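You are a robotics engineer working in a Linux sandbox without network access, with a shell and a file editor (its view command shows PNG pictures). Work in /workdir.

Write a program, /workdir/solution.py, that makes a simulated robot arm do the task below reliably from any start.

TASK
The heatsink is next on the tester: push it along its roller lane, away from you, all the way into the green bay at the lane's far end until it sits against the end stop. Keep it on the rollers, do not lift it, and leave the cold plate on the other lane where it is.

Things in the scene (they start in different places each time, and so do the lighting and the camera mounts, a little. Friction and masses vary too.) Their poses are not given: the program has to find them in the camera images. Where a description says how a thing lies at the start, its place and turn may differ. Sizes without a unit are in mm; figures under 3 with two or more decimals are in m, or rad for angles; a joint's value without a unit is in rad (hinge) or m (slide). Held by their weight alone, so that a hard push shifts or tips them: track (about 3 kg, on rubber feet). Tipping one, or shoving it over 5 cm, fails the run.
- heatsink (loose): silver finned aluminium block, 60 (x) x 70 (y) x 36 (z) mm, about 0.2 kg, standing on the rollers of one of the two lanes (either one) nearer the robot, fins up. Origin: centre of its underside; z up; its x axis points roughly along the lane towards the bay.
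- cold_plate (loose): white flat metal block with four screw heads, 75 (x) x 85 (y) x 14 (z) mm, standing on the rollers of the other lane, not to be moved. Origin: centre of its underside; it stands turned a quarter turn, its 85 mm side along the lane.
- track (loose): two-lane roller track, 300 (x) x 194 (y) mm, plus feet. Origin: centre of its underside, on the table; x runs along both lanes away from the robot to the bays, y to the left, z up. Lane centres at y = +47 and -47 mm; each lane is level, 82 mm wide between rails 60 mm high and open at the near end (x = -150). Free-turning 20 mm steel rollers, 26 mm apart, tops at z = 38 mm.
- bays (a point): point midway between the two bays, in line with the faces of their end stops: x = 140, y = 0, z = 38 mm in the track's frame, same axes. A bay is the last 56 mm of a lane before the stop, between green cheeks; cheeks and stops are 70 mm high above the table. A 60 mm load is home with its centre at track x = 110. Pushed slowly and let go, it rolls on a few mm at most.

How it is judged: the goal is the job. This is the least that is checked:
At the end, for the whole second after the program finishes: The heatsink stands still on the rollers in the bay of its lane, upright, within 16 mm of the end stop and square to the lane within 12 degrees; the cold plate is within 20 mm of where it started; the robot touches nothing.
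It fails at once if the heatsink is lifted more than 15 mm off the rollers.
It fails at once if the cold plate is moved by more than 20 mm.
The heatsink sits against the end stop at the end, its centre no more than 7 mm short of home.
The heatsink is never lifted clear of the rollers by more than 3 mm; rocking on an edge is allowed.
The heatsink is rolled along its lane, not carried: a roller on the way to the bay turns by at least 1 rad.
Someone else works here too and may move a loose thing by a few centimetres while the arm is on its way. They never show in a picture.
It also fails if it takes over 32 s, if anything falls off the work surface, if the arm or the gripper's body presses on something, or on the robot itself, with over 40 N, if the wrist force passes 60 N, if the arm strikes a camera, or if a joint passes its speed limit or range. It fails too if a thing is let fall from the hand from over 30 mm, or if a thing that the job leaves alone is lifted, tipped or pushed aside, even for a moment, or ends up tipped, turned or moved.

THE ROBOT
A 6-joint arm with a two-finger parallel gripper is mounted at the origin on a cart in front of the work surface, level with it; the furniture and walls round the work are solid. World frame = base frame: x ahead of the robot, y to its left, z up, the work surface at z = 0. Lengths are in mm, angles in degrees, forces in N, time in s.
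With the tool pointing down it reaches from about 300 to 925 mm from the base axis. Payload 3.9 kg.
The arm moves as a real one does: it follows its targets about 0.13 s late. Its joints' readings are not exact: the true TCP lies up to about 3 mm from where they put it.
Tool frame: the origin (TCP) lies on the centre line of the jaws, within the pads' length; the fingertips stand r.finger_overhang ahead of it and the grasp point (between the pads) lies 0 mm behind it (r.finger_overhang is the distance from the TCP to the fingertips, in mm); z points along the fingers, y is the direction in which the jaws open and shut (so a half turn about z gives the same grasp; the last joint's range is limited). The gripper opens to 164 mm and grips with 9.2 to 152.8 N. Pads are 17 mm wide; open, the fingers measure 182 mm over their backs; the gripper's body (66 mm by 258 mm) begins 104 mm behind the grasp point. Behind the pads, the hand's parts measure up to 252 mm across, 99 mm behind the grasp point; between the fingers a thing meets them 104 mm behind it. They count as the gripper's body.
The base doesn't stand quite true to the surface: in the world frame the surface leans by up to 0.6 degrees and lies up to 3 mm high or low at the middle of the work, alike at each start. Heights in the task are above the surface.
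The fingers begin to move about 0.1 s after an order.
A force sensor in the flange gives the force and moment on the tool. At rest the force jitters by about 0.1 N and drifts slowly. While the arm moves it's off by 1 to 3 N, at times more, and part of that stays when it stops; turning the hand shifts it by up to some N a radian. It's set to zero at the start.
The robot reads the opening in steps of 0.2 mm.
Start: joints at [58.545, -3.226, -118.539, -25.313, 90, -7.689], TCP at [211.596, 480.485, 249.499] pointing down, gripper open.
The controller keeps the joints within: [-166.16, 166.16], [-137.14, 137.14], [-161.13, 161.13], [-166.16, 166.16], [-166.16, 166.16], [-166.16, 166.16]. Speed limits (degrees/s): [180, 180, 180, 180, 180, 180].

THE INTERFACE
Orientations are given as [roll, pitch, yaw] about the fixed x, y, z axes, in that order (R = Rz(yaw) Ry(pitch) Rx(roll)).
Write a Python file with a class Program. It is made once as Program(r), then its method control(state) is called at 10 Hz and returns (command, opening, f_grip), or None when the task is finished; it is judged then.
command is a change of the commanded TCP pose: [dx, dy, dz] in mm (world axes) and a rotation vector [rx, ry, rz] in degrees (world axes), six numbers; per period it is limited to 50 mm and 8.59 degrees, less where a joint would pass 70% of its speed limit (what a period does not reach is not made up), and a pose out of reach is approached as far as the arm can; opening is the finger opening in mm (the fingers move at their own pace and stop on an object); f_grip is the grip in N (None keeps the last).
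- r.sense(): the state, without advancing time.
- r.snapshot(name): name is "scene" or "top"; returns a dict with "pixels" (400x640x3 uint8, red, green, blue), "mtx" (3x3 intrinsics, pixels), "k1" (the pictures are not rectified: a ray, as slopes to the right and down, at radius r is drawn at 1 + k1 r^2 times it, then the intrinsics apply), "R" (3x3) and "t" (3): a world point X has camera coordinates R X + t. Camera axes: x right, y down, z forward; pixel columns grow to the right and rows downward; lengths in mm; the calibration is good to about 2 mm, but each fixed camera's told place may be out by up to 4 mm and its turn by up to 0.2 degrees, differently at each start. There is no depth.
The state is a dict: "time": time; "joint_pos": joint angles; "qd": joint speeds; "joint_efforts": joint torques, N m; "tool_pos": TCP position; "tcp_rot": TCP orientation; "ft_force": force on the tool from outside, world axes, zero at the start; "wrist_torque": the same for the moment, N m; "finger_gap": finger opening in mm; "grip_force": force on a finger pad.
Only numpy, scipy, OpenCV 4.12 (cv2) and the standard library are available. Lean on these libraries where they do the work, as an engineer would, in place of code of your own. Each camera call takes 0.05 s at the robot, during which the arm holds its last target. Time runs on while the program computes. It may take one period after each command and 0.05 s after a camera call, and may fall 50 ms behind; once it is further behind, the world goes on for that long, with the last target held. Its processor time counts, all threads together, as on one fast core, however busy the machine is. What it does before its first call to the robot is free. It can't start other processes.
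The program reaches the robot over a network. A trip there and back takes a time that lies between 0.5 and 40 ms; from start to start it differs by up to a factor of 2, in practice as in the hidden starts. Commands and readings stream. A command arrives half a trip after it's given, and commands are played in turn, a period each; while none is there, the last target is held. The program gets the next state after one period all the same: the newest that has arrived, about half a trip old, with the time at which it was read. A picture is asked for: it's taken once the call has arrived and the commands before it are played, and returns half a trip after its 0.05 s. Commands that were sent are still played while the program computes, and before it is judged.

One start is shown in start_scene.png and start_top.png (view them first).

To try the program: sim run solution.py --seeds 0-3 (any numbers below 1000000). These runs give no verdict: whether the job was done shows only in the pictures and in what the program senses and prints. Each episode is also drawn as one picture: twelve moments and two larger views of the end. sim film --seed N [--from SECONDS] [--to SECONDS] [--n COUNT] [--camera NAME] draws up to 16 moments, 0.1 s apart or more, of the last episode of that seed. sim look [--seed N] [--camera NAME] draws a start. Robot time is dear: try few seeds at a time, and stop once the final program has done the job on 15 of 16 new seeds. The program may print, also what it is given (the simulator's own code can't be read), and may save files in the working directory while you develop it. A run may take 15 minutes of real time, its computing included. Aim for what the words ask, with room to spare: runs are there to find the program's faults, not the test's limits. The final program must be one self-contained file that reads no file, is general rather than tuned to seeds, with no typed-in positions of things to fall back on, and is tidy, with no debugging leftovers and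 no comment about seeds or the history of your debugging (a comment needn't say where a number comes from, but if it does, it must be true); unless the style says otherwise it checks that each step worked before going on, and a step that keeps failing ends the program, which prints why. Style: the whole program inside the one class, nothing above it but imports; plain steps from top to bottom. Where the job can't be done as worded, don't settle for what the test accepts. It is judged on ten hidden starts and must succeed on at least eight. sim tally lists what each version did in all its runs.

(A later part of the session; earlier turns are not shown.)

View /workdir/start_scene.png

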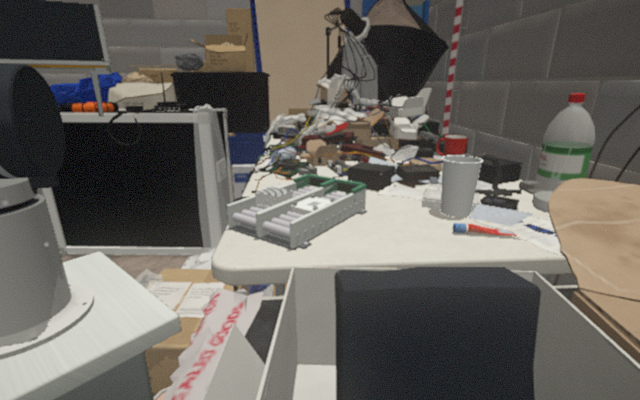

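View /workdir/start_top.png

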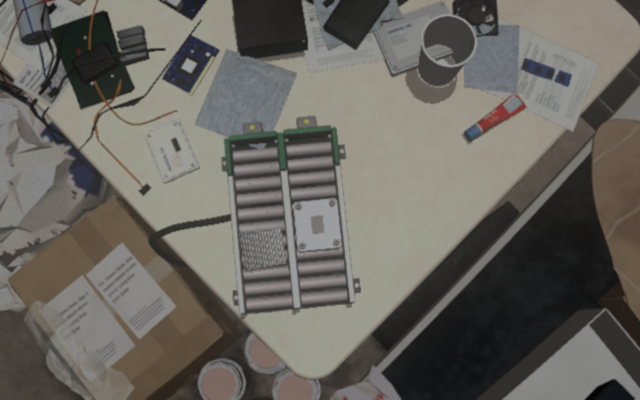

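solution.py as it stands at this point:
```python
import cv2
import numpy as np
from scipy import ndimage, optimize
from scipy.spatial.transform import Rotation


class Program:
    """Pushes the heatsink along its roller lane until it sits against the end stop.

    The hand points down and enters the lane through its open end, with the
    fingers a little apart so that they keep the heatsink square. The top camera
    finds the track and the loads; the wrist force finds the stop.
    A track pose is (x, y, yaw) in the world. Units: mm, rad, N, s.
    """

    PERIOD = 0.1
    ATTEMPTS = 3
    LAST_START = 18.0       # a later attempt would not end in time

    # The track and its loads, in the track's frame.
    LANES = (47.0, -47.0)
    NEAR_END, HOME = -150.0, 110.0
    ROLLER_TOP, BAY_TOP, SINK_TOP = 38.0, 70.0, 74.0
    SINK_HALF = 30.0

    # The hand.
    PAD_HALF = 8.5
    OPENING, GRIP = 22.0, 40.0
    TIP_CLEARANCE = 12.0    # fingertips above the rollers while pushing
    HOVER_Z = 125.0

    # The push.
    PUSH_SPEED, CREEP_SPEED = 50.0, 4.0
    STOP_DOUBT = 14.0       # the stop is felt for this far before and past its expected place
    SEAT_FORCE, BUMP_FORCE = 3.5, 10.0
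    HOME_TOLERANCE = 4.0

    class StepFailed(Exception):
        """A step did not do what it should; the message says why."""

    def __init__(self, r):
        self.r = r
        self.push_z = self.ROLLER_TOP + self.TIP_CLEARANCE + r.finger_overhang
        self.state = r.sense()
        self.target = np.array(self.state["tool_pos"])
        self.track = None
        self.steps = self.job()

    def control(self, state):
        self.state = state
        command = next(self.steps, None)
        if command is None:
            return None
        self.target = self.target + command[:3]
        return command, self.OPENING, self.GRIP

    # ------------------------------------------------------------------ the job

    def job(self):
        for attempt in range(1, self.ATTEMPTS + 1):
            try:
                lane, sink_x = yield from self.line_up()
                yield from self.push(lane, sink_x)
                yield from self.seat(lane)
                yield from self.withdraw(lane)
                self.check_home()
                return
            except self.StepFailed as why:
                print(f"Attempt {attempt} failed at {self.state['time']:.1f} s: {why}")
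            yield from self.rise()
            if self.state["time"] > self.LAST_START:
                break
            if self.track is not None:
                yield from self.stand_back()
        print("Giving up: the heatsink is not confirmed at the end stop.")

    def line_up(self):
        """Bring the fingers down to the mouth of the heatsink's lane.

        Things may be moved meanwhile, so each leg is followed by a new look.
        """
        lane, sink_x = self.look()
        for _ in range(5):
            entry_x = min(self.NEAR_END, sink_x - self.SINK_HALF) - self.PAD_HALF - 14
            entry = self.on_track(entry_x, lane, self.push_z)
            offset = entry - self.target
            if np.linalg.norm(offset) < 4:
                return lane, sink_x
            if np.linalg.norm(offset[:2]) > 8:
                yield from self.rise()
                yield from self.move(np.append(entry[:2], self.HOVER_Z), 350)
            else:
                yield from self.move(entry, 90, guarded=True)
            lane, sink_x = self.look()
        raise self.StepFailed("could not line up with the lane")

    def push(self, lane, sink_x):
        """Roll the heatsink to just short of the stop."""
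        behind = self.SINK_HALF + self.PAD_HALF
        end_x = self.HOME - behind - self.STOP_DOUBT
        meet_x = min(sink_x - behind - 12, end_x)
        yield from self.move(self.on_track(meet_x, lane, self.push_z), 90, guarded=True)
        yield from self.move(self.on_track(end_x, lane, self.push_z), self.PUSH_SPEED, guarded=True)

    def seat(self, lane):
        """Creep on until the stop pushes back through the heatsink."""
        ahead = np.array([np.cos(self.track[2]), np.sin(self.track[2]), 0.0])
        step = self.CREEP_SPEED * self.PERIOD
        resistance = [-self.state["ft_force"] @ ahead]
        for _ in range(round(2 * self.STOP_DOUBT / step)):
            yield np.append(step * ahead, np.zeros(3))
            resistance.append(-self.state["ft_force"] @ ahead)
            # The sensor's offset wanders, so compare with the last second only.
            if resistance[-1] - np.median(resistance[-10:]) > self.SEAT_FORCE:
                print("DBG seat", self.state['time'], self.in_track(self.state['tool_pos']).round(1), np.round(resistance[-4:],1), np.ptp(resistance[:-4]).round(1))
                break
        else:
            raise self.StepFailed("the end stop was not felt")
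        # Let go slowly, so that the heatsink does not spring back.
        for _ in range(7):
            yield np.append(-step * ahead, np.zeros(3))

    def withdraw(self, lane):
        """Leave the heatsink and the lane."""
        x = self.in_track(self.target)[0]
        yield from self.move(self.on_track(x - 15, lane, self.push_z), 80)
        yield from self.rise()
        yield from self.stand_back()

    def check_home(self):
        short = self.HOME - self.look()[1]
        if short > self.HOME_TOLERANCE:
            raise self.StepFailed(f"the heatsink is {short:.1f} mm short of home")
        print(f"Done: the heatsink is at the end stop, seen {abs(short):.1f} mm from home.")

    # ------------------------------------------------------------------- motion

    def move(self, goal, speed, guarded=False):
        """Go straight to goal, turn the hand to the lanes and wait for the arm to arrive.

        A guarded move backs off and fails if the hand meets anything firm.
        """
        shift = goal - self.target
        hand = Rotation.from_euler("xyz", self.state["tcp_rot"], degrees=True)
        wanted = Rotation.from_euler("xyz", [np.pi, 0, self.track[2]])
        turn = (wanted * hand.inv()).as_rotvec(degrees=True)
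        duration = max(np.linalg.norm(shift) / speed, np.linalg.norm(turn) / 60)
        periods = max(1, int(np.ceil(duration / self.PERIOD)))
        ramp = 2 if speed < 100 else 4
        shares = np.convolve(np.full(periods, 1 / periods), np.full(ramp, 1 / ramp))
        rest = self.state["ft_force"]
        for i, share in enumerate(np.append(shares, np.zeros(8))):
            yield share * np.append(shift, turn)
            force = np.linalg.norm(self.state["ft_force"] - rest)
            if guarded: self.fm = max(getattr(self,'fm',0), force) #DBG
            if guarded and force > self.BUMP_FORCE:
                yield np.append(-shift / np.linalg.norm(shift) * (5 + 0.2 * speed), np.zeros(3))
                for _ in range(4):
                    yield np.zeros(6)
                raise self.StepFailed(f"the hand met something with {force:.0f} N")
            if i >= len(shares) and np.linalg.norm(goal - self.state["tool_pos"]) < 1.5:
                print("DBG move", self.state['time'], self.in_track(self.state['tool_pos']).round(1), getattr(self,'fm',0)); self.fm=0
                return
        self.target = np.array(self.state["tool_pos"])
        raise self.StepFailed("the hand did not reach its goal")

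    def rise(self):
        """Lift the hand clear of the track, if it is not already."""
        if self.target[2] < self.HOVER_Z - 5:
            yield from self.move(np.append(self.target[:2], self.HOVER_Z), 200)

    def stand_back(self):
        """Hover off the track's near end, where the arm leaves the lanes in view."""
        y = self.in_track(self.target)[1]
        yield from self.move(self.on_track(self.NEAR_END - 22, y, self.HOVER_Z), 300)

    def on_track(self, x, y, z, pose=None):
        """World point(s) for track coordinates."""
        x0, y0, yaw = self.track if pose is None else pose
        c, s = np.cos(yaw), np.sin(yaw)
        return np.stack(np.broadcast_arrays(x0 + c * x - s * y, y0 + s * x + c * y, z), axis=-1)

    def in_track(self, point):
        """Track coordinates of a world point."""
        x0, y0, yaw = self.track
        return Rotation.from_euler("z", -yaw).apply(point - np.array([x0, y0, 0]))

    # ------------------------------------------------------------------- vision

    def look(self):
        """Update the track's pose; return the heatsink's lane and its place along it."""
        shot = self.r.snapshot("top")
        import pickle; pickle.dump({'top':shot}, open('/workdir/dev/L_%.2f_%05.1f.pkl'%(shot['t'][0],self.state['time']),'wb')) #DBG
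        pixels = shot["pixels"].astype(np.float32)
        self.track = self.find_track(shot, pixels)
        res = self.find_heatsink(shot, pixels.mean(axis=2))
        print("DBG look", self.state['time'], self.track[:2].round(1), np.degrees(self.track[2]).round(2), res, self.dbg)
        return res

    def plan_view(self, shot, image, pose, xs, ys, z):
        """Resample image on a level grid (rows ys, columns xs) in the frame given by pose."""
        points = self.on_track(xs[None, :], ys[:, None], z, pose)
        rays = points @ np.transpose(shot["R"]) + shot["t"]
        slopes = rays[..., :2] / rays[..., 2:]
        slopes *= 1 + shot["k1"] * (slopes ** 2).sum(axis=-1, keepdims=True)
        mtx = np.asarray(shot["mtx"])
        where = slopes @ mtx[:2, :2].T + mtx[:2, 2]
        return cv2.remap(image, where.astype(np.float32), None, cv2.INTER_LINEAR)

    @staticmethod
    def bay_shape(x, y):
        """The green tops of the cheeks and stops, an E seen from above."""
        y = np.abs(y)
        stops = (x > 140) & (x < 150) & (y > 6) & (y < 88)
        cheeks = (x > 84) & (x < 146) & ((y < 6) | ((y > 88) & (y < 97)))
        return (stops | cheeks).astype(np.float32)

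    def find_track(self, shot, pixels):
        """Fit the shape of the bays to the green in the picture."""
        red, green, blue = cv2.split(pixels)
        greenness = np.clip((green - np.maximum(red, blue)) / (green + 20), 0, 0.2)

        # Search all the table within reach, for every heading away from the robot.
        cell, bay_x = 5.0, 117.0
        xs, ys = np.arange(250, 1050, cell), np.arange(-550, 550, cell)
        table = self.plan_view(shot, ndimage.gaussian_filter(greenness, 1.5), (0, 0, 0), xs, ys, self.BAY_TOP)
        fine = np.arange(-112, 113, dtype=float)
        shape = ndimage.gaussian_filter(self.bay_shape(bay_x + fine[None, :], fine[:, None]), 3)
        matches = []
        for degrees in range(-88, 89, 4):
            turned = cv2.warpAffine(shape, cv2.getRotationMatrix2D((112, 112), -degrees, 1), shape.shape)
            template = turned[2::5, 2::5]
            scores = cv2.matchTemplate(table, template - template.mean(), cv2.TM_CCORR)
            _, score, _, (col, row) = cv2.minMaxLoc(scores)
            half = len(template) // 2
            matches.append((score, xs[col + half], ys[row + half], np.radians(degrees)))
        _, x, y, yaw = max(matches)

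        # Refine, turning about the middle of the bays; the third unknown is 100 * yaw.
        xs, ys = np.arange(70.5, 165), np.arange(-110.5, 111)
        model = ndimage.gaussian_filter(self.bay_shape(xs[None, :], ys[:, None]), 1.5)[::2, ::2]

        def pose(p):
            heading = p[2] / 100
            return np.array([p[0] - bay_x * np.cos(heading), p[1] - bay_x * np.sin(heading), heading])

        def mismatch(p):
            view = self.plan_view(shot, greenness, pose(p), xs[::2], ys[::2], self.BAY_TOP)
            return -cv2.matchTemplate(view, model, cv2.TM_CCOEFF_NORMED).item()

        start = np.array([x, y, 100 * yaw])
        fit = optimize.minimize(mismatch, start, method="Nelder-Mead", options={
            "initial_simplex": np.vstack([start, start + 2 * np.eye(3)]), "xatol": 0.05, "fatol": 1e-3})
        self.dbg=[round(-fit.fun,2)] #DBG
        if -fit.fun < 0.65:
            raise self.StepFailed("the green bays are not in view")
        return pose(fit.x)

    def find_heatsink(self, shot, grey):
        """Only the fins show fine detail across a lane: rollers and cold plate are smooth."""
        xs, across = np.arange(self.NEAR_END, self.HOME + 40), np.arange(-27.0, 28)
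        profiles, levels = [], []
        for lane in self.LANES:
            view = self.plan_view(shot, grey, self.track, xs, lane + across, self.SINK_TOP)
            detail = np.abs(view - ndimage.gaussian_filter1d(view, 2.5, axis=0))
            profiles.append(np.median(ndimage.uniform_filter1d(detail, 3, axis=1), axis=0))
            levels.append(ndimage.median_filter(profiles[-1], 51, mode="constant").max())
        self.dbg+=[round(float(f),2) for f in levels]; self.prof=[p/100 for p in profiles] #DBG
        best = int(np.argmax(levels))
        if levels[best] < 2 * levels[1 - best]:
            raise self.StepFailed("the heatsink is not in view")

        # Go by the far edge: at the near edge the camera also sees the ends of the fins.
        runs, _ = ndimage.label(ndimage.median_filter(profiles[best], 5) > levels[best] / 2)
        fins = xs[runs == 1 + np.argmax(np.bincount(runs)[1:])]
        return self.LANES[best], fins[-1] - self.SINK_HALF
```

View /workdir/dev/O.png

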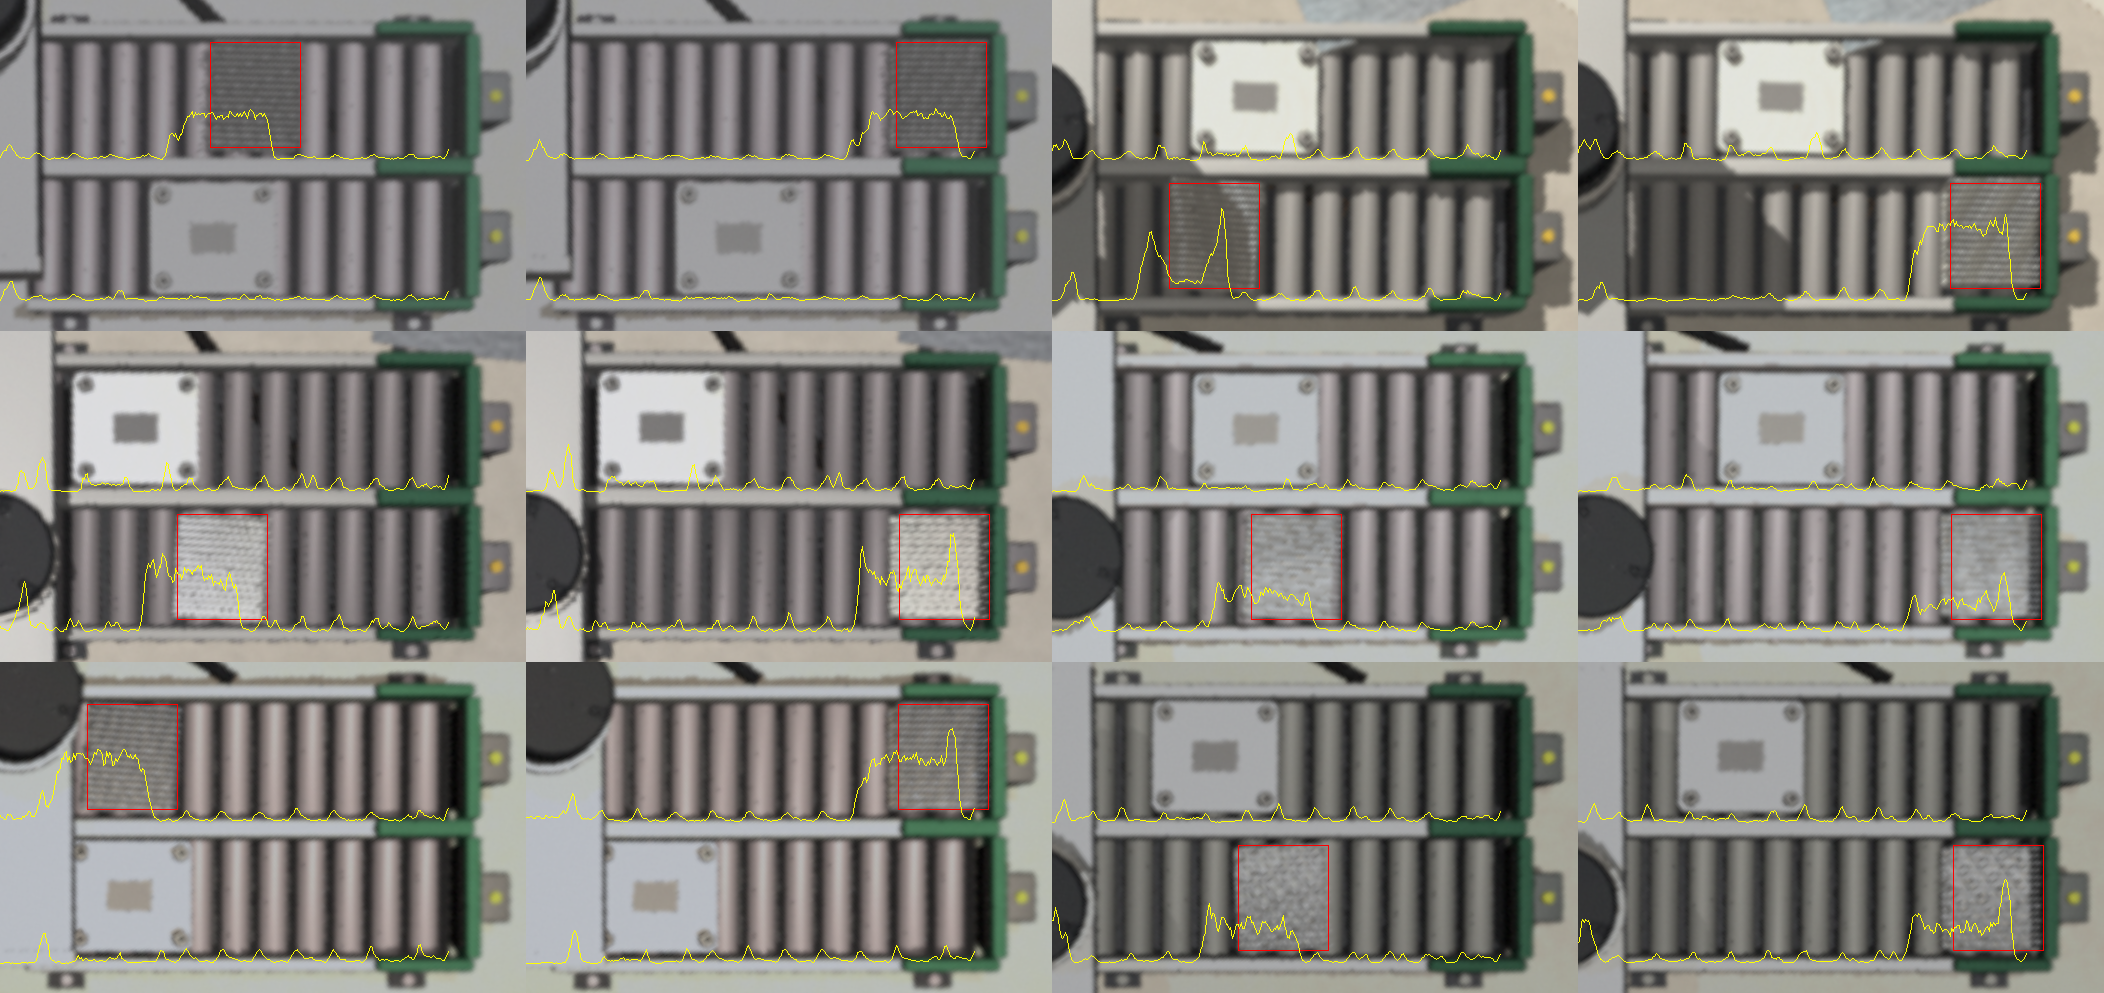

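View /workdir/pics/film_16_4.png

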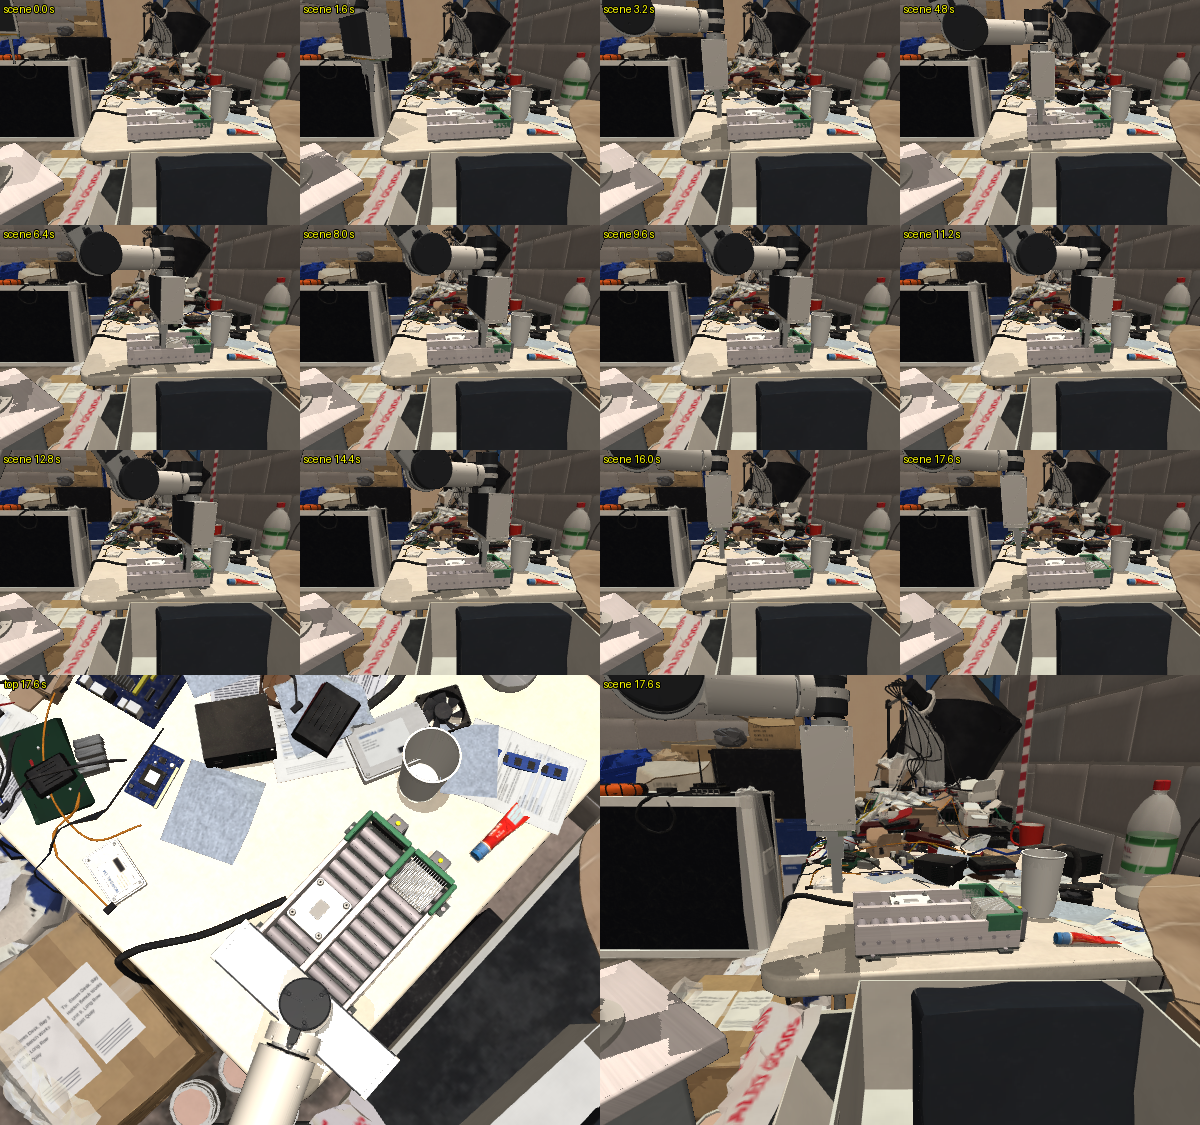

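```bash
cd /workdir; rm dev/L_*; cat > solution.py <<'E'
import cv2
import numpy as np
from scipy import ndimage, optimize
from scipy.spatial.transform import Rotation


class Program:
    """Pushes the heatsink along its roller lane until it sits against the end stop.

    The hand points down and enters the lane through its open end, with the
    fingers a little apart so that they keep the heatsink square. The top camera
    finds the track and the heatsink; the wrist force finds the stop.
    A track pose is (x, y, yaw) in the world. Units: mm, rad, N, s.
    """

    PERIOD = 0.1
    ATTEMPTS = 3
    LAST_START = 17.0       # a later attempt might not end in time

    # The track and the heatsink, in the track's frame.
    LANES = (47.0, -47.0)
    NEAR_END, HOME = -150.0, 110.0
    ROLLER_TOP, BAY_TOP, SINK_TOP = 38.0, 70.0, 74.0
    SINK_HALF = 30.0
    SINK_DOUBT = 45.0       # how far someone may roll the heatsink after it was seen

    # The hand.
    PAD_HALF = 8.5
    OPENING, GRIP = 22.0, 40.0
    TIP_CLEARANCE = 12.0    # fingertips above the rollers while pushing
    HOVER_Z = 125.0

    # The push.
    TRAVEL_SPEED, APPROACH_SPEED, PUSH_SPEED, CREEP_SPEED = 330.0, 90.0, 50.0, 4.0
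    STOP_DOUBT = 14.0       # the stop is felt for this far before and past its expected place
    SEAT_FORCE, BUMP_FORCE = 3.5, 10.0
    HOME_TOLERANCE = 5.0

    class StepFailed(Exception):
        """A step did not do what it should; the message says why."""

    def __init__(self, r):
        self.r = r
        self.push_z = self.ROLLER_TOP + self.TIP_CLEARANCE + r.finger_overhang
        self.state = r.sense()
        self.target = np.array(self.state["tool_pos"])
        self.track = None
        self.steps = self.job()

    def control(self, state):
        self.state = state
        try:
            command = next(self.steps)
        except StopIteration:
            return None
        except self.StepFailed as why:
            print(f"Giving up: {why}.")
            return None
        self.target = self.target + command[:3]
        return command, self.OPENING, self.GRIP

    # ------------------------------------------------------------------ the job

    def job(self):
        """The steps in order. Each yields one command per control period."""
        for attempt in range(1, self.ATTEMPTS + 1):
            try:
                lane, sink_x = self.find_heatsink(self.look())
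                free_x = sink_x - self.SINK_HALF - self.SINK_DOUBT - self.PAD_HALF
                yield from self.line_up(lane, free_x)
                yield from self.push(lane, free_x)
                yield from self.seat()
                yield from self.let_go(lane)
                yield from self.stand_back()
                self.check_home()
                return
            except self.StepFailed as why:
                print(f"Attempt {attempt} failed at {self.state['time']:.1f} s: {why}.")
            if self.track is not None:
                yield from self.stand_back()
            if self.state["time"] > self.LAST_START:
                raise self.StepFailed("no time is left for another attempt")
        raise self.StepFailed("every attempt failed")

    def line_up(self, lane, free_x):
        """Bring the fingers down before the lane's mouth; up to free_x the lane is empty.

        The track may be moved meanwhile, so each leg is followed by a new look.
        """
        entry_x = min(self.NEAR_END - self.PAD_HALF - 14, free_x)
        for _ in range(6):
            entry = self.on_track(entry_x, lane, self.push_z)
            offset = entry - self.target
            if np.linalg.norm(offset) < 4:
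                return
            if np.linalg.norm(offset[:2]) > 8:
                yield from self.rise()
                yield from self.move(np.append(entry[:2], self.HOVER_Z), self.TRAVEL_SPEED)
            else:
                yield from self.move(entry, self.APPROACH_SPEED, guarded=True)
            self.look()
        raise self.StepFailed("could not line up with the lane")

    def push(self, lane, free_x):
        """Run up the empty part of the lane, then roll the heatsink to just short of the stop."""
        end_x = self.HOME - self.SINK_HALF - self.PAD_HALF - self.STOP_DOUBT
        if free_x > self.NEAR_END:
            yield from self.move(self.on_track(free_x, lane, self.push_z), self.APPROACH_SPEED, guarded=True)
        yield from self.move(self.on_track(end_x, lane, self.push_z), self.PUSH_SPEED, guarded=True)

    def seat(self):
        """Creep on until the stop pushes back through the heatsink."""
        step = self.CREEP_SPEED * self.PERIOD
        resistance = [-self.state["ft_force"] @ self.ahead()]
        for _ in range(round(2 * self.STOP_DOUBT / step)):
            yield np.append(step * self.ahead(), np.zeros(3))
            resistance.append(-self.state["ft_force"] @ self.ahead())
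            # The sensor's offset wanders, so compare with the last second only.
            if resistance[-1] - np.median(resistance[-10:]) > self.SEAT_FORCE:
                return
        raise self.StepFailed("the end stop was not felt")

    def let_go(self, lane):
        """Ease the force off, so that the heatsink does not spring back, then back away."""
        for _ in range(7):
            yield np.append(-self.CREEP_SPEED * self.PERIOD * self.ahead(), np.zeros(3))
        x = self.in_track(self.target)[0]
        yield from self.move(self.on_track(x - 15, lane, self.push_z), self.APPROACH_SPEED)

    def stand_back(self):
        """Hover off the track's near end, where the arm leaves the lanes in view."""
        yield from self.rise()
        y = self.in_track(self.target)[1]
        yield from self.move(self.on_track(self.NEAR_END - 22, y, self.HOVER_Z), self.TRAVEL_SPEED)

    def check_home(self):
        _, sink_x = self.find_heatsink(self.look())
        if self.HOME - sink_x > self.HOME_TOLERANCE:
            raise self.StepFailed(f"the heatsink is {self.HOME - sink_x:.0f} mm short of home")
        print(f"Done: the stop was felt and the heatsink is seen {abs(self.HOME - sink_x):.0f} mm from home.")

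    # ------------------------------------------------------------------- motion

    def move(self, goal, speed, guarded=False):
        """Go straight to goal, turn the hand to the lanes and wait for the arm to arrive.

        A guarded move backs off and fails if the hand meets anything firm.
        """
        shift = goal - self.target
        hand = Rotation.from_euler("xyz", self.state["tcp_rot"], degrees=True)
        wanted = Rotation.from_euler("xyz", [np.pi, 0, self.track[2]])
        turn = (wanted * hand.inv()).as_rotvec(degrees=True)
        duration = max(np.linalg.norm(shift) / speed, np.linalg.norm(turn) / 60)
        periods = max(1, int(np.ceil(duration / self.PERIOD)))
        ramp = 4 if speed > self.APPROACH_SPEED else 2
        shares = np.convolve(np.full(periods, 1 / periods), np.full(ramp, 1 / ramp))
        rest = self.state["ft_force"]
        for i, share in enumerate(np.append(shares, np.zeros(8))):
            yield share * np.append(shift, turn)
            force = np.linalg.norm(self.state["ft_force"] - rest)
            if guarded and force > self.BUMP_FORCE:
                clear = self.state["tool_pos"] - 10 * shift / np.linalg.norm(shift)
                yield np.append(clear - self.target, np.zeros(3))
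                for _ in range(4):
                    yield np.zeros(6)
                raise self.StepFailed(f"the hand met something with {force:.0f} N")
            if i >= len(shares) and np.linalg.norm(goal - self.state["tool_pos"]) < 1.5:
                return
        self.target = np.array(self.state["tool_pos"])
        raise self.StepFailed("the hand did not reach its goal")

    def rise(self):
        """Lift the hand clear of the track, if it is not already."""
        if self.target[2] < self.HOVER_Z - 5:
            yield from self.move(np.append(self.target[:2], self.HOVER_Z), self.TRAVEL_SPEED)

    def ahead(self):
        """World direction of the lanes, towards the bays."""
        return np.array([np.cos(self.track[2]), np.sin(self.track[2]), 0.0])

    def on_track(self, x, y, z, pose=None):
        """World point(s) for track coordinates."""
        x0, y0, yaw = self.track if pose is None else pose
        c, s = np.cos(yaw), np.sin(yaw)
        return np.stack(np.broadcast_arrays(x0 + c * x - s * y, y0 + s * x + c * y, z), axis=-1)

    def in_track(self, point):
        """Track coordinates of a world point."""
        x0, y0, yaw = self.track
        return Rotation.from_euler("z", -yaw).apply(point - np.array([x0, y0, 0]))

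    # ------------------------------------------------------------------- vision

    def look(self):
        """Take a picture from above, update the track's pose and return the picture."""
        shot = self.r.snapshot("top")
        track = self.find_track(shot)
        if self.track is not None:
            moved = np.linalg.norm(track[:2] - self.track[:2])
            if moved > 3:
                print(f"At {self.state['time']:.1f} s the track has moved by {moved:.0f} mm.")
        self.track = track
        return shot

    def plan_view(self, shot, image, pose, xs, ys, z):
        """Resample image on a level grid (rows ys, columns xs) in the frame given by pose."""
        points = self.on_track(xs[None, :], ys[:, None], z, pose)
        rays = points @ np.transpose(shot["R"]) + shot["t"]
        slopes = rays[..., :2] / rays[..., 2:]
        slopes *= 1 + shot["k1"] * (slopes ** 2).sum(axis=-1, keepdims=True)
        mtx = np.asarray(shot["mtx"])
        where = slopes @ mtx[:2, :2].T + mtx[:2, 2]
        return cv2.remap(image, where.astype(np.float32), None, cv2.INTER_LINEAR)

    @staticmethod
    def bay_shape(x, y):
        """The green tops of the cheeks and stops, an E seen from above."""
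        y = np.abs(y)
        stops = (x > 140) & (x < 150) & (y > 6) & (y < 88)
        cheeks = (x > 84) & (x < 146) & ((y < 6) | ((y > 88) & (y < 97)))
        return (stops | cheeks).astype(np.float32)

    def find_track(self, shot):
        """Fit the shape of the bays to the green in the picture; return the track's pose."""
        red, green, blue = cv2.split(shot["pixels"].astype(np.float32))
        greenness = np.clip((green - np.maximum(red, blue)) / (green + 20), 0, 0.2)
        bay_x = 117.0  # the middle of the E, about which it is turned

        # Search the table ahead in 5 mm cells, for every heading away from the robot.
        xs, ys = np.arange(250.0, 1050, 5), np.arange(-550.0, 550, 5)
        table = self.plan_view(shot, ndimage.gaussian_filter(greenness, 1.5), (0, 0, 0), xs, ys, self.BAY_TOP)
        span = np.arange(-112.0, 113)
        shape = ndimage.gaussian_filter(self.bay_shape(bay_x + span[None, :], span[:, None]), 3)
        matches = []
        for degrees in range(-88, 89, 4):
            turned = cv2.warpAffine(shape, cv2.getRotationMatrix2D((112, 112), -degrees, 1), shape.shape)
            template = turned[2::5, 2::5]
            scores = cv2.matchTemplate(table, template - template.mean(), cv2.TM_CCORR)
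            _, score, _, (col, row) = cv2.minMaxLoc(scores)
            half = len(template) // 2
            matches.append((score, xs[col + half], ys[row + half], degrees))
        start = np.array(max(matches)[1:])

        # Refine the best match: x and y of the E's middle, and its heading in degrees.
        xs, ys = np.arange(70.5, 165), np.arange(-110.5, 111)
        model = ndimage.gaussian_filter(self.bay_shape(xs[None, :], ys[:, None]), 1.5)[::2, ::2]

        def pose(p):
            yaw = np.radians(p[2])
            return np.array([p[0] - bay_x * np.cos(yaw), p[1] - bay_x * np.sin(yaw), yaw])

        def mismatch(p):
            view = self.plan_view(shot, greenness, pose(p), xs[::2], ys[::2], self.BAY_TOP)
            return 1 - cv2.matchTemplate(view, model, cv2.TM_CCOEFF_NORMED).item()

        simplex = np.vstack([start, start + np.diag([2, 2, 1])])
        fit = optimize.minimize(mismatch, start, method="Nelder-Mead",
                                options={"initial_simplex": simplex, "xatol": 0.05, "fatol": 1e-3})
        if fit.fun > 0.35:
            raise self.StepFailed("the green bays are not in view")
        return pose(fit.x)

    def find_heatsink(self, shot):
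        """Return the heatsink's lane and the track x of its centre.

        Only the fins show fine detail across a lane: rollers and cold plate are smooth.
        """
        grey = shot["pixels"].mean(axis=2, dtype=np.float32)
        xs, across = np.arange(self.NEAR_END, self.HOME + 40), np.arange(-27.0, 28)
        profiles, levels = [], []
        for lane in self.LANES:
            view = self.plan_view(shot, grey, self.track, xs, lane + across, self.SINK_TOP)
            detail = np.abs(view - ndimage.gaussian_filter1d(view, 2.5, axis=0))
            profiles.append(np.median(ndimage.uniform_filter1d(detail, 3, axis=1), axis=0))
            levels.append(ndimage.median_filter(profiles[-1], 51, mode="constant").max())
        best = int(np.argmax(levels))
        if levels[best] <= 2 * levels[1 - best]:
            raise self.StepFailed("the heatsink is not in view")

        # Go by the far edge: at the near edge the camera also sees the ends of the fins.
        runs, _ = ndimage.label(ndimage.median_filter(profiles[best], 5) > levels[best] / 2)
        fins = xs[runs == 1 + np.argmax(np.bincount(runs)[1:])]
        return self.LANES[best], fins[-1] - self.SINK_HALF
E
mk(){ python3 - "$@" <<'E'
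import sys
n,k,dx,dy=sys.argv[1:]
s=open('/workdir/solution.py').read()
s=s.replace("        track = self.find_track(shot)\n",f"""        self.n=getattr(self,'n',0)+1
        if self.n<={k}:
            a=self.find_track(shot)[2]
            shot=dict(shot); shot['t']=shot['t']-np.array(shot['R'])@Rotation.from_euler('z',a).apply([{dx},{dy},0])
        track = self.find_track(shot)
""")
open(f'/workdir/dev/{n}.py','w').write(s)
E
}
mk inj_a 2 -20 30; mk inj_b 3 28 0; mk inj_c 3 -30 0
sim run dev/inj_a.py --seeds 5; sim run dev/inj_b.py --seeds 3;  sim run dev/inj_c.py --seeds 7
```

```text
seed 5: ran (19.46 s, 0.19 s of it while the program computed)
  peaks (forces smoothed over 0.04 s; joint_speed as a share of its limit): {'wrist_N': 10.02, 'joint_speed': 0.26}
  printed:
    At 3.6 s the track has moved by 36 mm.
    Done: the stop was felt and the heatsink is seen 2 mm from home.
seed 5 drawn, picture: /workdir/pics/film_17_5.png
1 run
seed 3: ran (23.77 s, 0.24 s of it while the program computed)
  peaks (forces smoothed over 0.04 s; joint_speed as a share of its limit): {'wrist_N': 28.26, 'joint_speed': 0.29}
  printed:
    Attempt 1 failed at 8.7 s: the hand met something with 37 N.
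    At 10.6 s the track has moved by 25 mm.
    Done: the stop was felt and the heatsink is seen 1 mm from home.
seed 3 drawn, picture: /workdir/pics/film_18_3.png
1 run
seed 7: ran (23.04 s, 0.27 s of it while the program computed)
  peaks (forces smoothed over 0.04 s; joint_speed as a share of its limit): {'wrist_N': 13.4, 'joint_speed': 0.31}
  printed:
    Attempt 1 failed at 4.3 s: the hand did not reach its goal.
    Attempt 2 failed at 7.5 s: the hand did not reach its goal.
    At 8.9 s the track has moved by 30 mm.
    Done: the stop was felt and the heatsink is seen 0 mm from home.
seed 7 drawn, picture: /workdir/pics/film_19_7.png
1 run
```

```bash
cd /workdir; cat > dev/probe.py <<'E'
import numpy as np
exec(open('/workdir/solution.py').read().replace('class Program','class Base'))
class Program(Base):
    def job(s):
        s.track=np.array([512,-125,np.radians(-36)])
        for g,v in [((345,-40,125),330),((345,-40,61),90),((330,-40,61),50),((320,-40,61),50),((310,-40,61),50),((290,-40,61),50),((270,-40,61),50),((330,-40,125),90),((300,-40,125),90),((270,-40,125),90)]:
            try: yield from s.move(np.array(g,float),v)
            except s.StepFailed as e: print(e)
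            print(g,s.state['tool_pos'].round(1),s.state['tcp_rot'].round(1),s.state['joint_pos'].round(1),s.state['ft_force'].round(1))
E
sim run dev/probe.py --seeds 1
```

```text
seed 1: ran (14.5 s)
  peaks (forces smoothed over 0.04 s; joint_speed as a share of its limit): {'wrist_N': 2.36, 'joint_speed': 0.29}
  printed:
    (345, -40, 125) [345.  -39.  125.8] [-1.80e+02 -1.00e-01 -3.58e+01] [ -18.1  -17.8 -154.   -46.2   90.    17.7] [-7.9  2.8 -0.2]
    (345, -40, 61) [345.4 -39.8  61.8] [ 1.80e+02  1.00e-01 -3.62e+01] [ -18.2    1.9 -161.   -72.8   90.    17.9] [-8.6  2.5  0.6]
    the hand did not reach its goal
    (330, -40, 61) [338.  -40.8  67. ] [179.8   0.4 -36. ] [ -18.7   -1.5 -161.1  -69.    89.9   17.3] [-7.9  2.6 -0.5]
    the hand did not reach its goal
    (320, -40, 61) [331.7 -41.5  70.7] [179.6   0.8 -36. ] [ -19.1   -4.2 -161.1  -66.    89.9   16.9] [-7.8  2.7  0.4]
    the hand did not reach its goal
    (310, -40, 61) [325.2 -41.9  74.8] [179.5   1.1 -36. ] [ -19.6   -7.1 -161.1  -62.8   89.8   16.4] [-7.6  2.6 -0.3]
    the hand did not reach its goal
    (290, -40, 61) [310.9 -42.8  83.3] [179.3   1.6 -36. ] [ -20.6  -13.2 -161.1  -56.1   89.8   15.5] [-7.9  2.2  0.3]
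    the hand did not reach its goal
    (270, -40, 61) [293.5 -43.3  92.9] [179.2   2.  -36. ] [ -21.8  -20.7 -161.1  -48.1   89.7   14.2] [-7.3  2.2  0.2]
    (330, -40, 125) [329.4 -39.9 124.7] [180.   0. -36.] [ -19.1  -21.  -155.6  -44.5   90.    16.9] [-8.6  2.2 -0.5]
    (300, -40, 125) [300.4 -39.9 125.1] [-180.   -0.  -36.] [ -21.   -28.7 -158.   -39.3   90.    15. ] [-8.1  2.6  0.4]
    (270, -40, 125) [270.3 -39.9 124.9] [-180.    0.  -36.] [ -23.3  -38.1 -159.8  -31.7   90.    12.7] [-8.4  2.   0.2]
seed 1 drawn, picture: /workdir/pics/film_20_1.png
1 run
```

```bash
cd /workdir; python3 - <<'E'
s=open('solution.py').read()
def rep(a,b):
    global s
    assert s.count(a)==1,a
    s=s.replace(a,b)
rep("    HOVER_Z = 125.0\n","""    HOVER_Z = 125.0
    UPRIGHT_RADIUS = 365.0  # nearer the base, an upright hand this low brings the elbow near its limit
    WRIST_LEVER = 300.0     # roughly from the TCP to the wrist
""")
rep('''        wanted = Rotation.from_euler("xyz", [np.pi, 0, self.track[2]])
        turn = (wanted * hand.inv())''','''        turn = (self.hand_at(goal) * hand.inv())''')
rep('''    def rise(self):''','''    def hand_at(self, goal):
        """Fingers down and side by side across the lane; near the base the wrist leans outwards."""
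        radius = np.linalg.norm(goal[:2])
        lean = max(0.0, self.UPRIGHT_RADIUS - radius) / self.WRIST_LEVER
        axis = np.array([-goal[1], goal[0], 0]) / radius
        return Rotation.from_rotvec(lean * axis) * Rotation.from_euler("xyz", [np.pi, 0, self.track[2]])

    def rise(self):''')
open('solution.py','w').write(s)
s=s.replace("        track = self.find_track(shot)\n","""        self.n=getattr(self,'n',0)+1
        if self.n<=3:
            a=self.find_track(shot)[2]
            shot=dict(shot); shot['t']=shot['t']-np.array(shot['R'])@Rotation.from_euler('z',a).apply([-45,0,0])
        print(self.state['tool_pos'].round(), self.state['tcp_rot'].round(), self.state['joint_pos'].round())
        track = self.find_track(shot)
""")
open('dev/inj_c.py','w').write(s)
E
sim run dev/inj_c.py --seeds 7
```

```text
seed 7: ran (18.83 s, 0.28 s of it while the program computed)
  peaks (forces smoothed over 0.04 s; joint_speed as a share of its limit): {'wrist_N': 1.9, 'joint_speed': 0.29}
  printed:
    [212. 480. 249.] [-180.    0.   66.] [  59.   -3. -119.  -25.   90.   -8.]
    [308. -34. 125.] [175.   9. -36.] [ -17.  -20. -148.  -27.   88.   19.]
    [309. -35.  62.] [175.   9. -37.] [ -18.   -7. -155.  -48.   88.   19.]
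    Attempt 1 failed at 15.5 s: the end stop was not felt.
    Giving up: no time is left for another attempt.
seed 7 drawn, picture: /workdir/pics/film_21_7.png
1 run
```

```bash
cd /workdir; python3 - <<'E'
for f in ('solution.py','dev/inj_c.py'):
    s=open(f).read()
    def rep(a,b):
        global s
        assert a in s,a
        s=s.replace(a,b)
    rep("SINK_DOUBT = 45.0       # how far someone may roll the heatsink after it was seen","MOVE_DOUBT = 45.0       # how far someone may move a thing after it was seen")
    rep("self.SINK_DOUBT","self.MOVE_DOUBT")
    rep("# the stop is felt for this far before and past its expected place","# the creep begins this far before the stop's expected place")
    rep("might not end in time\n","might not end in time\n    LAST_CREEP = 26.5       # leaves time to stand back\n")
    rep("round(2 * self.STOP_DOUBT / step)","round((self.STOP_DOUBT + self.MOVE_DOUBT) / step)")
    rep('''                return
        raise self.StepFailed("the end stop''','''                return
            if self.state["time"] > self.LAST_CREEP:
                break
        raise self.StepFailed("the end stop''')
    if 'inj' in f: rep("[-45,0,0]","[-32,0,0]")
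    open(f,'w').write(s)
E
sim run dev/inj_c.py --seeds 7; sim run solution.py --seeds 100-107
```

```text
seed 7: ran (24.18 s, 0.27 s of it while the program computed)
  peaks (forces smoothed over 0.04 s; joint_speed as a share of its limit): {'wrist_N': 12.13, 'joint_speed': 0.3}
  printed:
    [212. 480. 249.] [-180.    0.   66.] [  59.   -3. -119.  -25.   90.   -8.]
    [318. -41. 125.] [176.   7. -36.] [ -19.  -19. -149.  -31.   88.   17.]
    [319. -43.  62.] [176.   7. -37.] [ -19.   -5. -156.  -53.   88.   18.]
    [320. -43. 125.] [176.   7. -36.] [ -19.  -19. -148.  -32.   88.   17.]
    At 22.8 s the track has moved by 32 mm.
    Done: the stop was felt and the heatsink is seen 0 mm from home.
seed 7 drawn, picture: /workdir/pics/film_22_7.png
1 run
seed 100: ran (15.14 s)
  peaks (forces smoothed over 0.04 s; joint_speed as a share of its limit): {'wrist_N': 10.54, 'joint_speed': 0.18}
  printed:
    Done: the stop was felt and the heatsink is seen 3 mm from home.
seed 101: ran (16.29 s, 0.05 s of it while the program computed)
  peaks (forces smoothed over 0.04 s; joint_speed as a share of its limit): {'wrist_N': 9.99, 'joint_speed': 0.27}
  printed:
    Done: the stop was felt and the heatsink is seen 1 mm from home.
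seed 102: ran (15.12 s)
  peaks (forces smoothed over 0.04 s; joint_speed as a share of its limit): {'wrist_N': 14.99, 'joint_speed': 0.29}
  printed:
    Done: the stop was felt and the heatsink is seen 2 mm from home.
seed 103: ran (15.99 s, 0.05 s of it while the program computed)
  peaks (forces smoothed over 0.04 s; joint_speed as a share of its limit): {'wrist_N': 10.77, 'joint_speed': 0.27}
  printed:
    Done: the stop was felt and the heatsink is seen 2 mm from home.
seed 104: ran (17.54 s)
  peaks (forces smoothed over 0.04 s; joint_speed as a share of its limit): {'wrist_N': 15.48, 'joint_speed': 0.24}
  printed:
    Done: the stop was felt and the heatsink is seen 2 mm from home.
seed 105: ran (17.24 s)
  peaks (forces smoothed over 0.04 s; joint_speed as a share of its limit): {'wrist_N': 10.89, 'joint_speed': 0.19}
  printed:
    Done: the stop was felt and the heatsink is seen 2 mm from home.
seed 106: ran (16.14 s)
  peaks (forces smoothed over 0.04 s; joint_speed as a share of its limit): {'wrist_N': 15.15, 'joint_speed': 0.25}
  printed:
    Done: the stop was felt and the heatsink is seen 1 mm from home.
seed 107: ran (16.65 s)
  peaks (forces smoothed over 0.04 s; joint_speed as a share of its limit): {'wrist_N': 11.11, 'joint_speed': 0.29}
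  printed:
    Done: the stop was felt and the heatsink is seen 1 mm from home.
seed 100 drawn, picture: /workdir/pics/film_30_100.png
seed 101 drawn, picture: /workdir/pics/film_30_101.png
seed 102 drawn, picture: /workdir/pics/film_30_102.png
seed 103 drawn, picture: /workdir/pics/film_30_103.png
seed 104 drawn, picture: /workdir/pics/film_30_104.png
seed 105 drawn, picture: /workdir/pics/film_30_105.png
seed 106 drawn, picture: /workdir/pics/film_30_106.png
seed 107 drawn, picture: /workdir/pics/film_30_107.png
8 run
```

```bash
cd /workdir; sim run solution.py --seeds 108-115 | grep -v drawn; sim tally; python3 - <<'E'
import cv2,glob,numpy as np
ims=[cv2.imread(glob.glob(f'/workdir/pics/film_*_{s}.png')[0])[740:1050,170:520] for s in range(100,116)]
ims=[cv2.resize(i,None,fx=1.4,fy=1.4,interpolation=cv2.INTER_CUBIC) for i in ims]
cv2.imwrite('/workdir/dev/end.png',np.vstack([np.hstack(ims[i:i+4]) for i in range(0,16,4)]))
E
```

View /workdir/dev/end.png

```text
seed 108: ran (15.93 s)
  peaks (forces smoothed over 0.04 s; joint_speed as a share of its limit): {'wrist_N': 10.34, 'joint_speed': 0.29}
  printed:
    Done: the stop was felt and the heatsink is seen 2 mm from home.
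seed 109: ran (16.02 s)
  peaks (forces smoothed over 0.04 s; joint_speed as a share of its limit): {'wrist_N': 10.17, 'joint_speed': 0.23}
  printed:
    Done: the stop was felt and the heatsink is seen 1 mm from home.
seed 110: ran (17.83 s)
  peaks (forces smoothed over 0.04 s; joint_speed as a share of its limit): {'wrist_N': 10.45, 'joint_speed': 0.27}
  printed:
    Done: the stop was felt and the heatsink is seen 2 mm from home.
seed 111: ran (16.05 s)
  peaks (forces smoothed over 0.04 s; joint_speed as a share of its limit): {'wrist_N': 10.91, 'joint_speed': 0.29}
  printed:
    Done: the stop was felt and the heatsink is seen 0 mm from home.
seed 112: ran (17.04 s)
  peaks (forces smoothed over 0.04 s; joint_speed as a share of its limit): {'wrist_N': 9.61, 'joint_speed': 0.2}
  printed:
    Done: the stop was felt and the heatsink is seen 2 mm from home.
seed 113: ran (15.64 s)
  peaks (forces smoothed over 0.04 s; joint_speed as a share of its limit): {'wrist_N': 15.62, 'joint_speed': 0.29}
  printed:
    Done: the stop was felt and the heatsink is seen 1 mm from home.
seed 114: ran (17.73 s)
  peaks (forces smoothed over 0.04 s; joint_speed as a share of its limit): {'wrist_N': 11.12, 'joint_speed': 0.26}
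  printed:
    Done: the stop was felt and the heatsink is seen 2 mm from home.
seed 115: ran (17.44 s)
  peaks (forces smoothed over 0.04 s; joint_speed as a share of its limit): {'wrist_N': 12.83, 'joint_speed': 0.3}
  printed:
    Done: the stop was felt and the heatsink is seen 2 mm from home.
8 run
version 1, dev/cap.py: 8 runs, on seeds 0-7; peak wrist force 0 N, highest fall 0 mm, largest shift of a thing to be left alone 0 mm
version 2, solution.py: 2 runs, on seeds 0-1; peak wrist force 19 N, highest fall 0 mm, largest shift of a thing to be left alone 0 mm
version 3, solution.py: 6 runs, on seeds 2-7; peak wrist force 16 N, highest fall 0 mm, largest shift of a thing to be left alone 0 mm
version 4, dev/inj_a.py: 1 runs, on seeds 5; peak wrist force 10 N, highest fall 0 mm, largest shift of a thing to be left alone 0 mm
version 5, dev/inj_b.py: 1 runs, on seeds 3; peak wrist force 28 N, highest fall 0 mm, largest shift of a thing to be left alone 3 mm
version 6, dev/inj_c.py: 1 runs, on seeds 7; peak wrist force 13 N, highest fall 0 mm, largest shift of a thing to be left alone 0 mm
version 7, dev/probe.py: 1 runs, on seeds 1; peak wrist force 2 N, highest fall 0 mm, largest shift of a thing to be left alone 0 mm
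version 8, dev/inj_c.py: 1 runs, on seeds 7; peak wrist force 2 N, highest fall 0 mm, largest shift of a thing to be left alone 0 mm
version 9, dev/inj_c.py: 1 runs, on seeds 7; peak wrist force 12 N, highest fall 0 mm, largest shift of a thing to be left alone 0 mm
version 10, solution.py as it stands: 16 runs, on seeds 100-115; peak wrist force 16 N, highest fall 0 mm, largest shift of a thing to be left alone 0 mm
```

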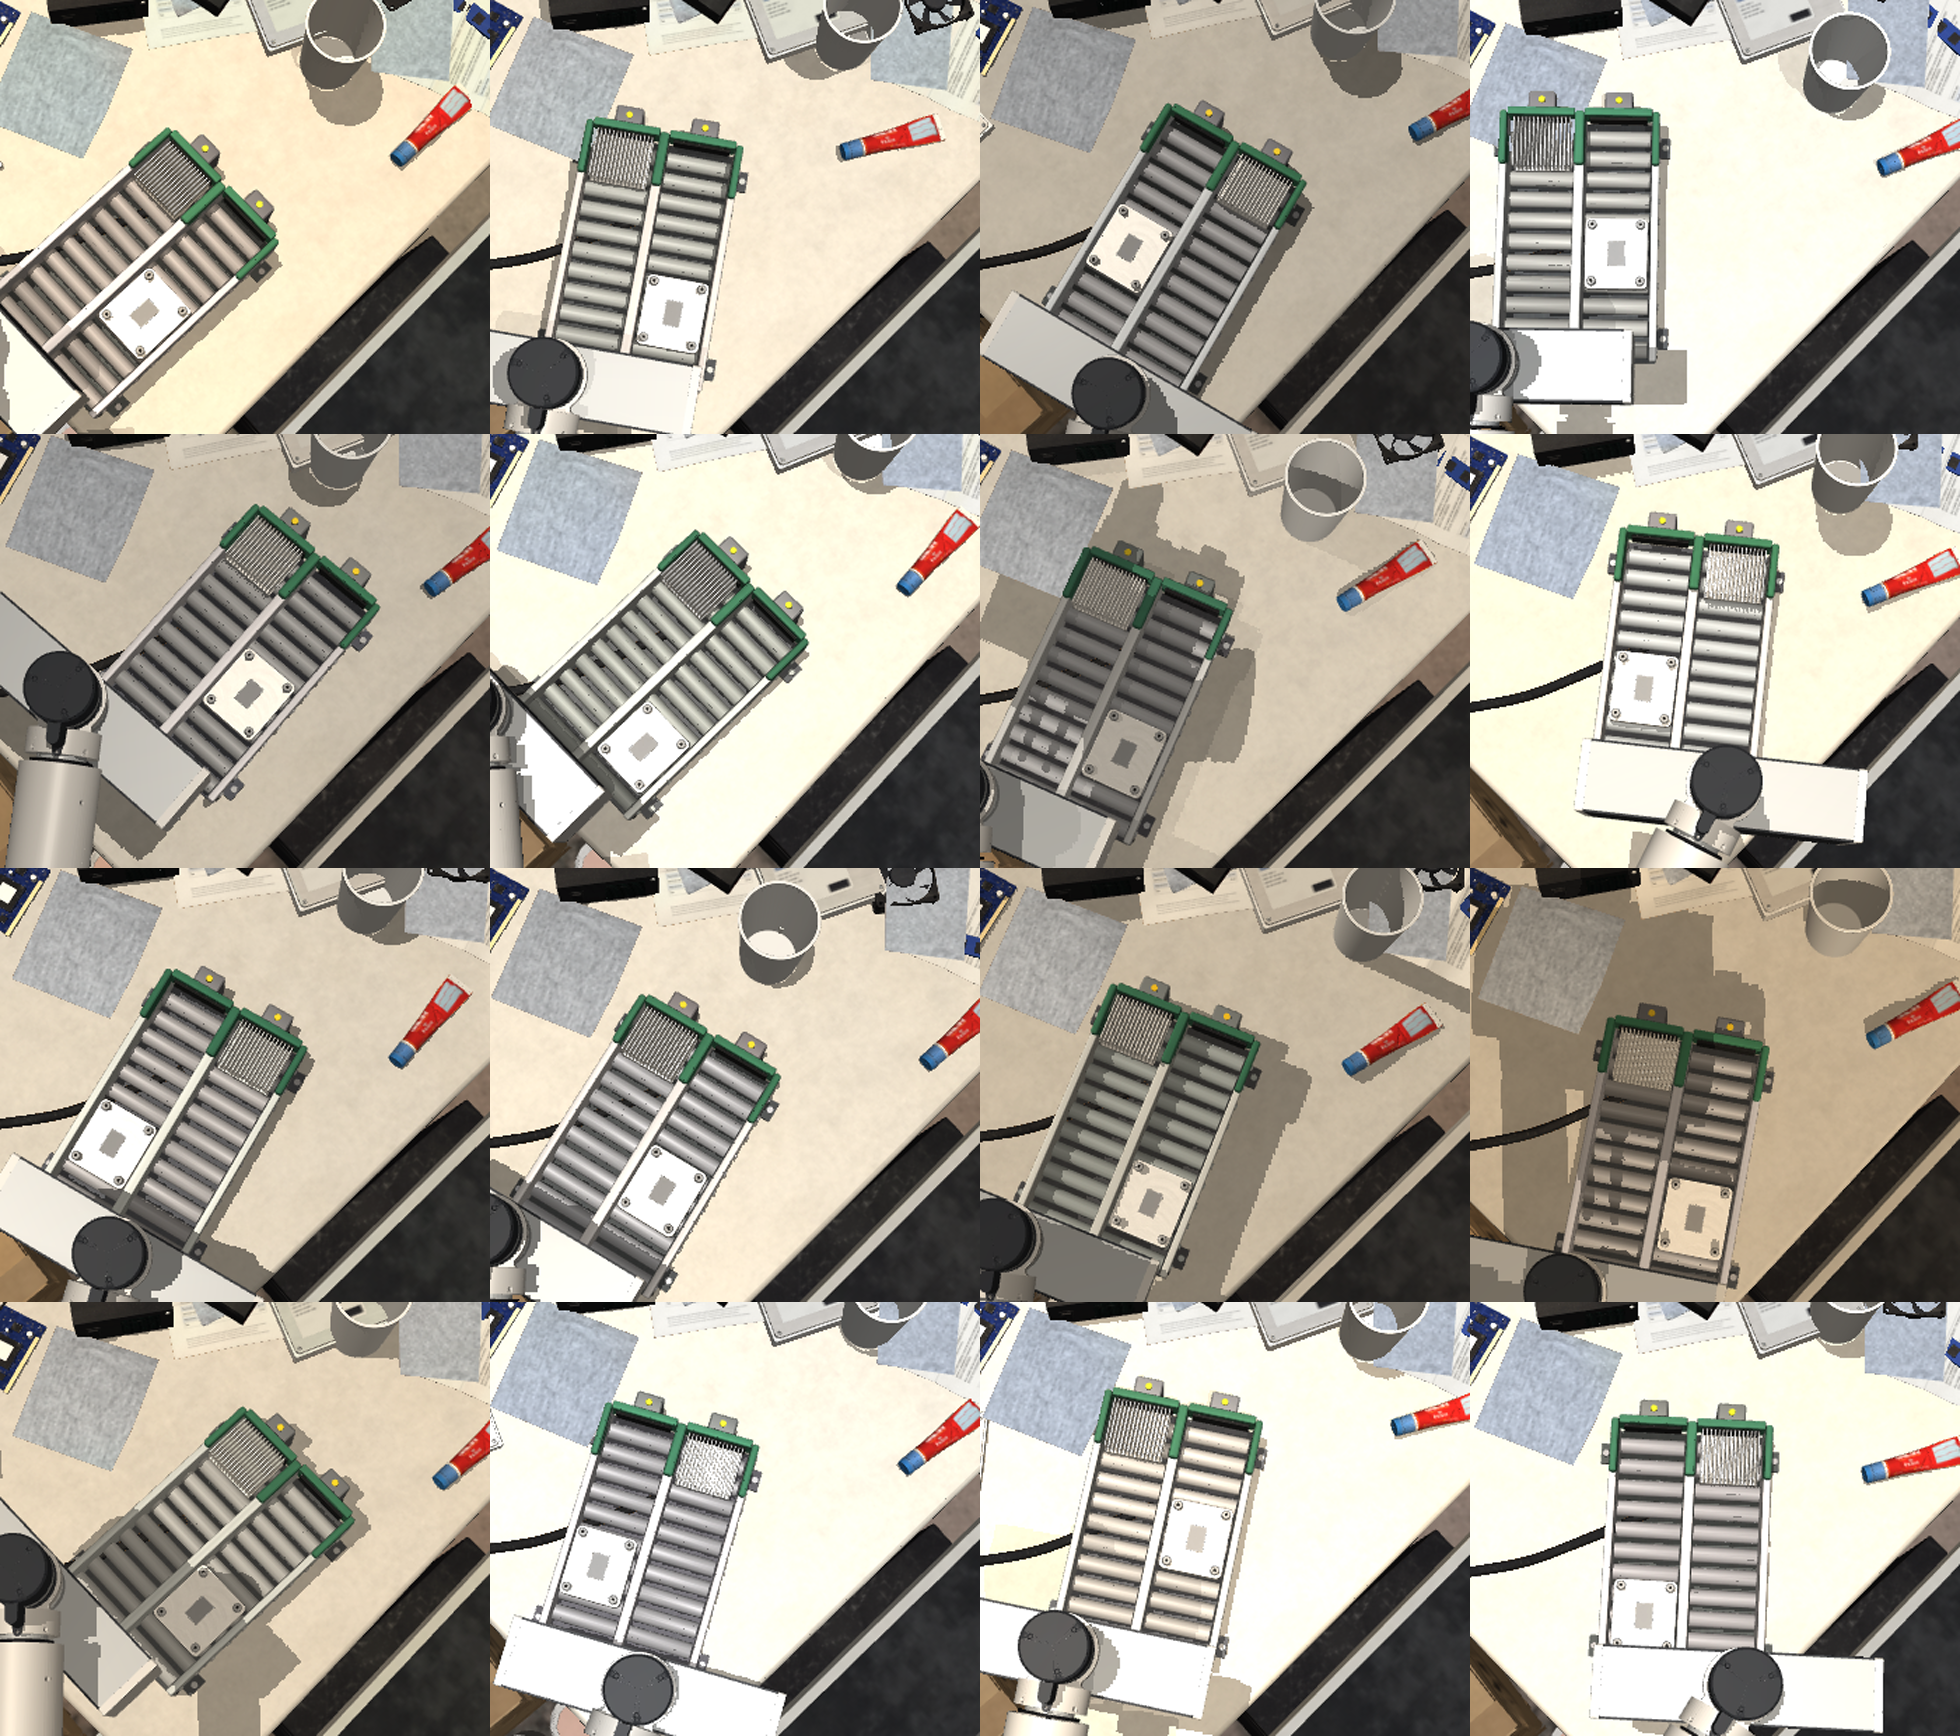

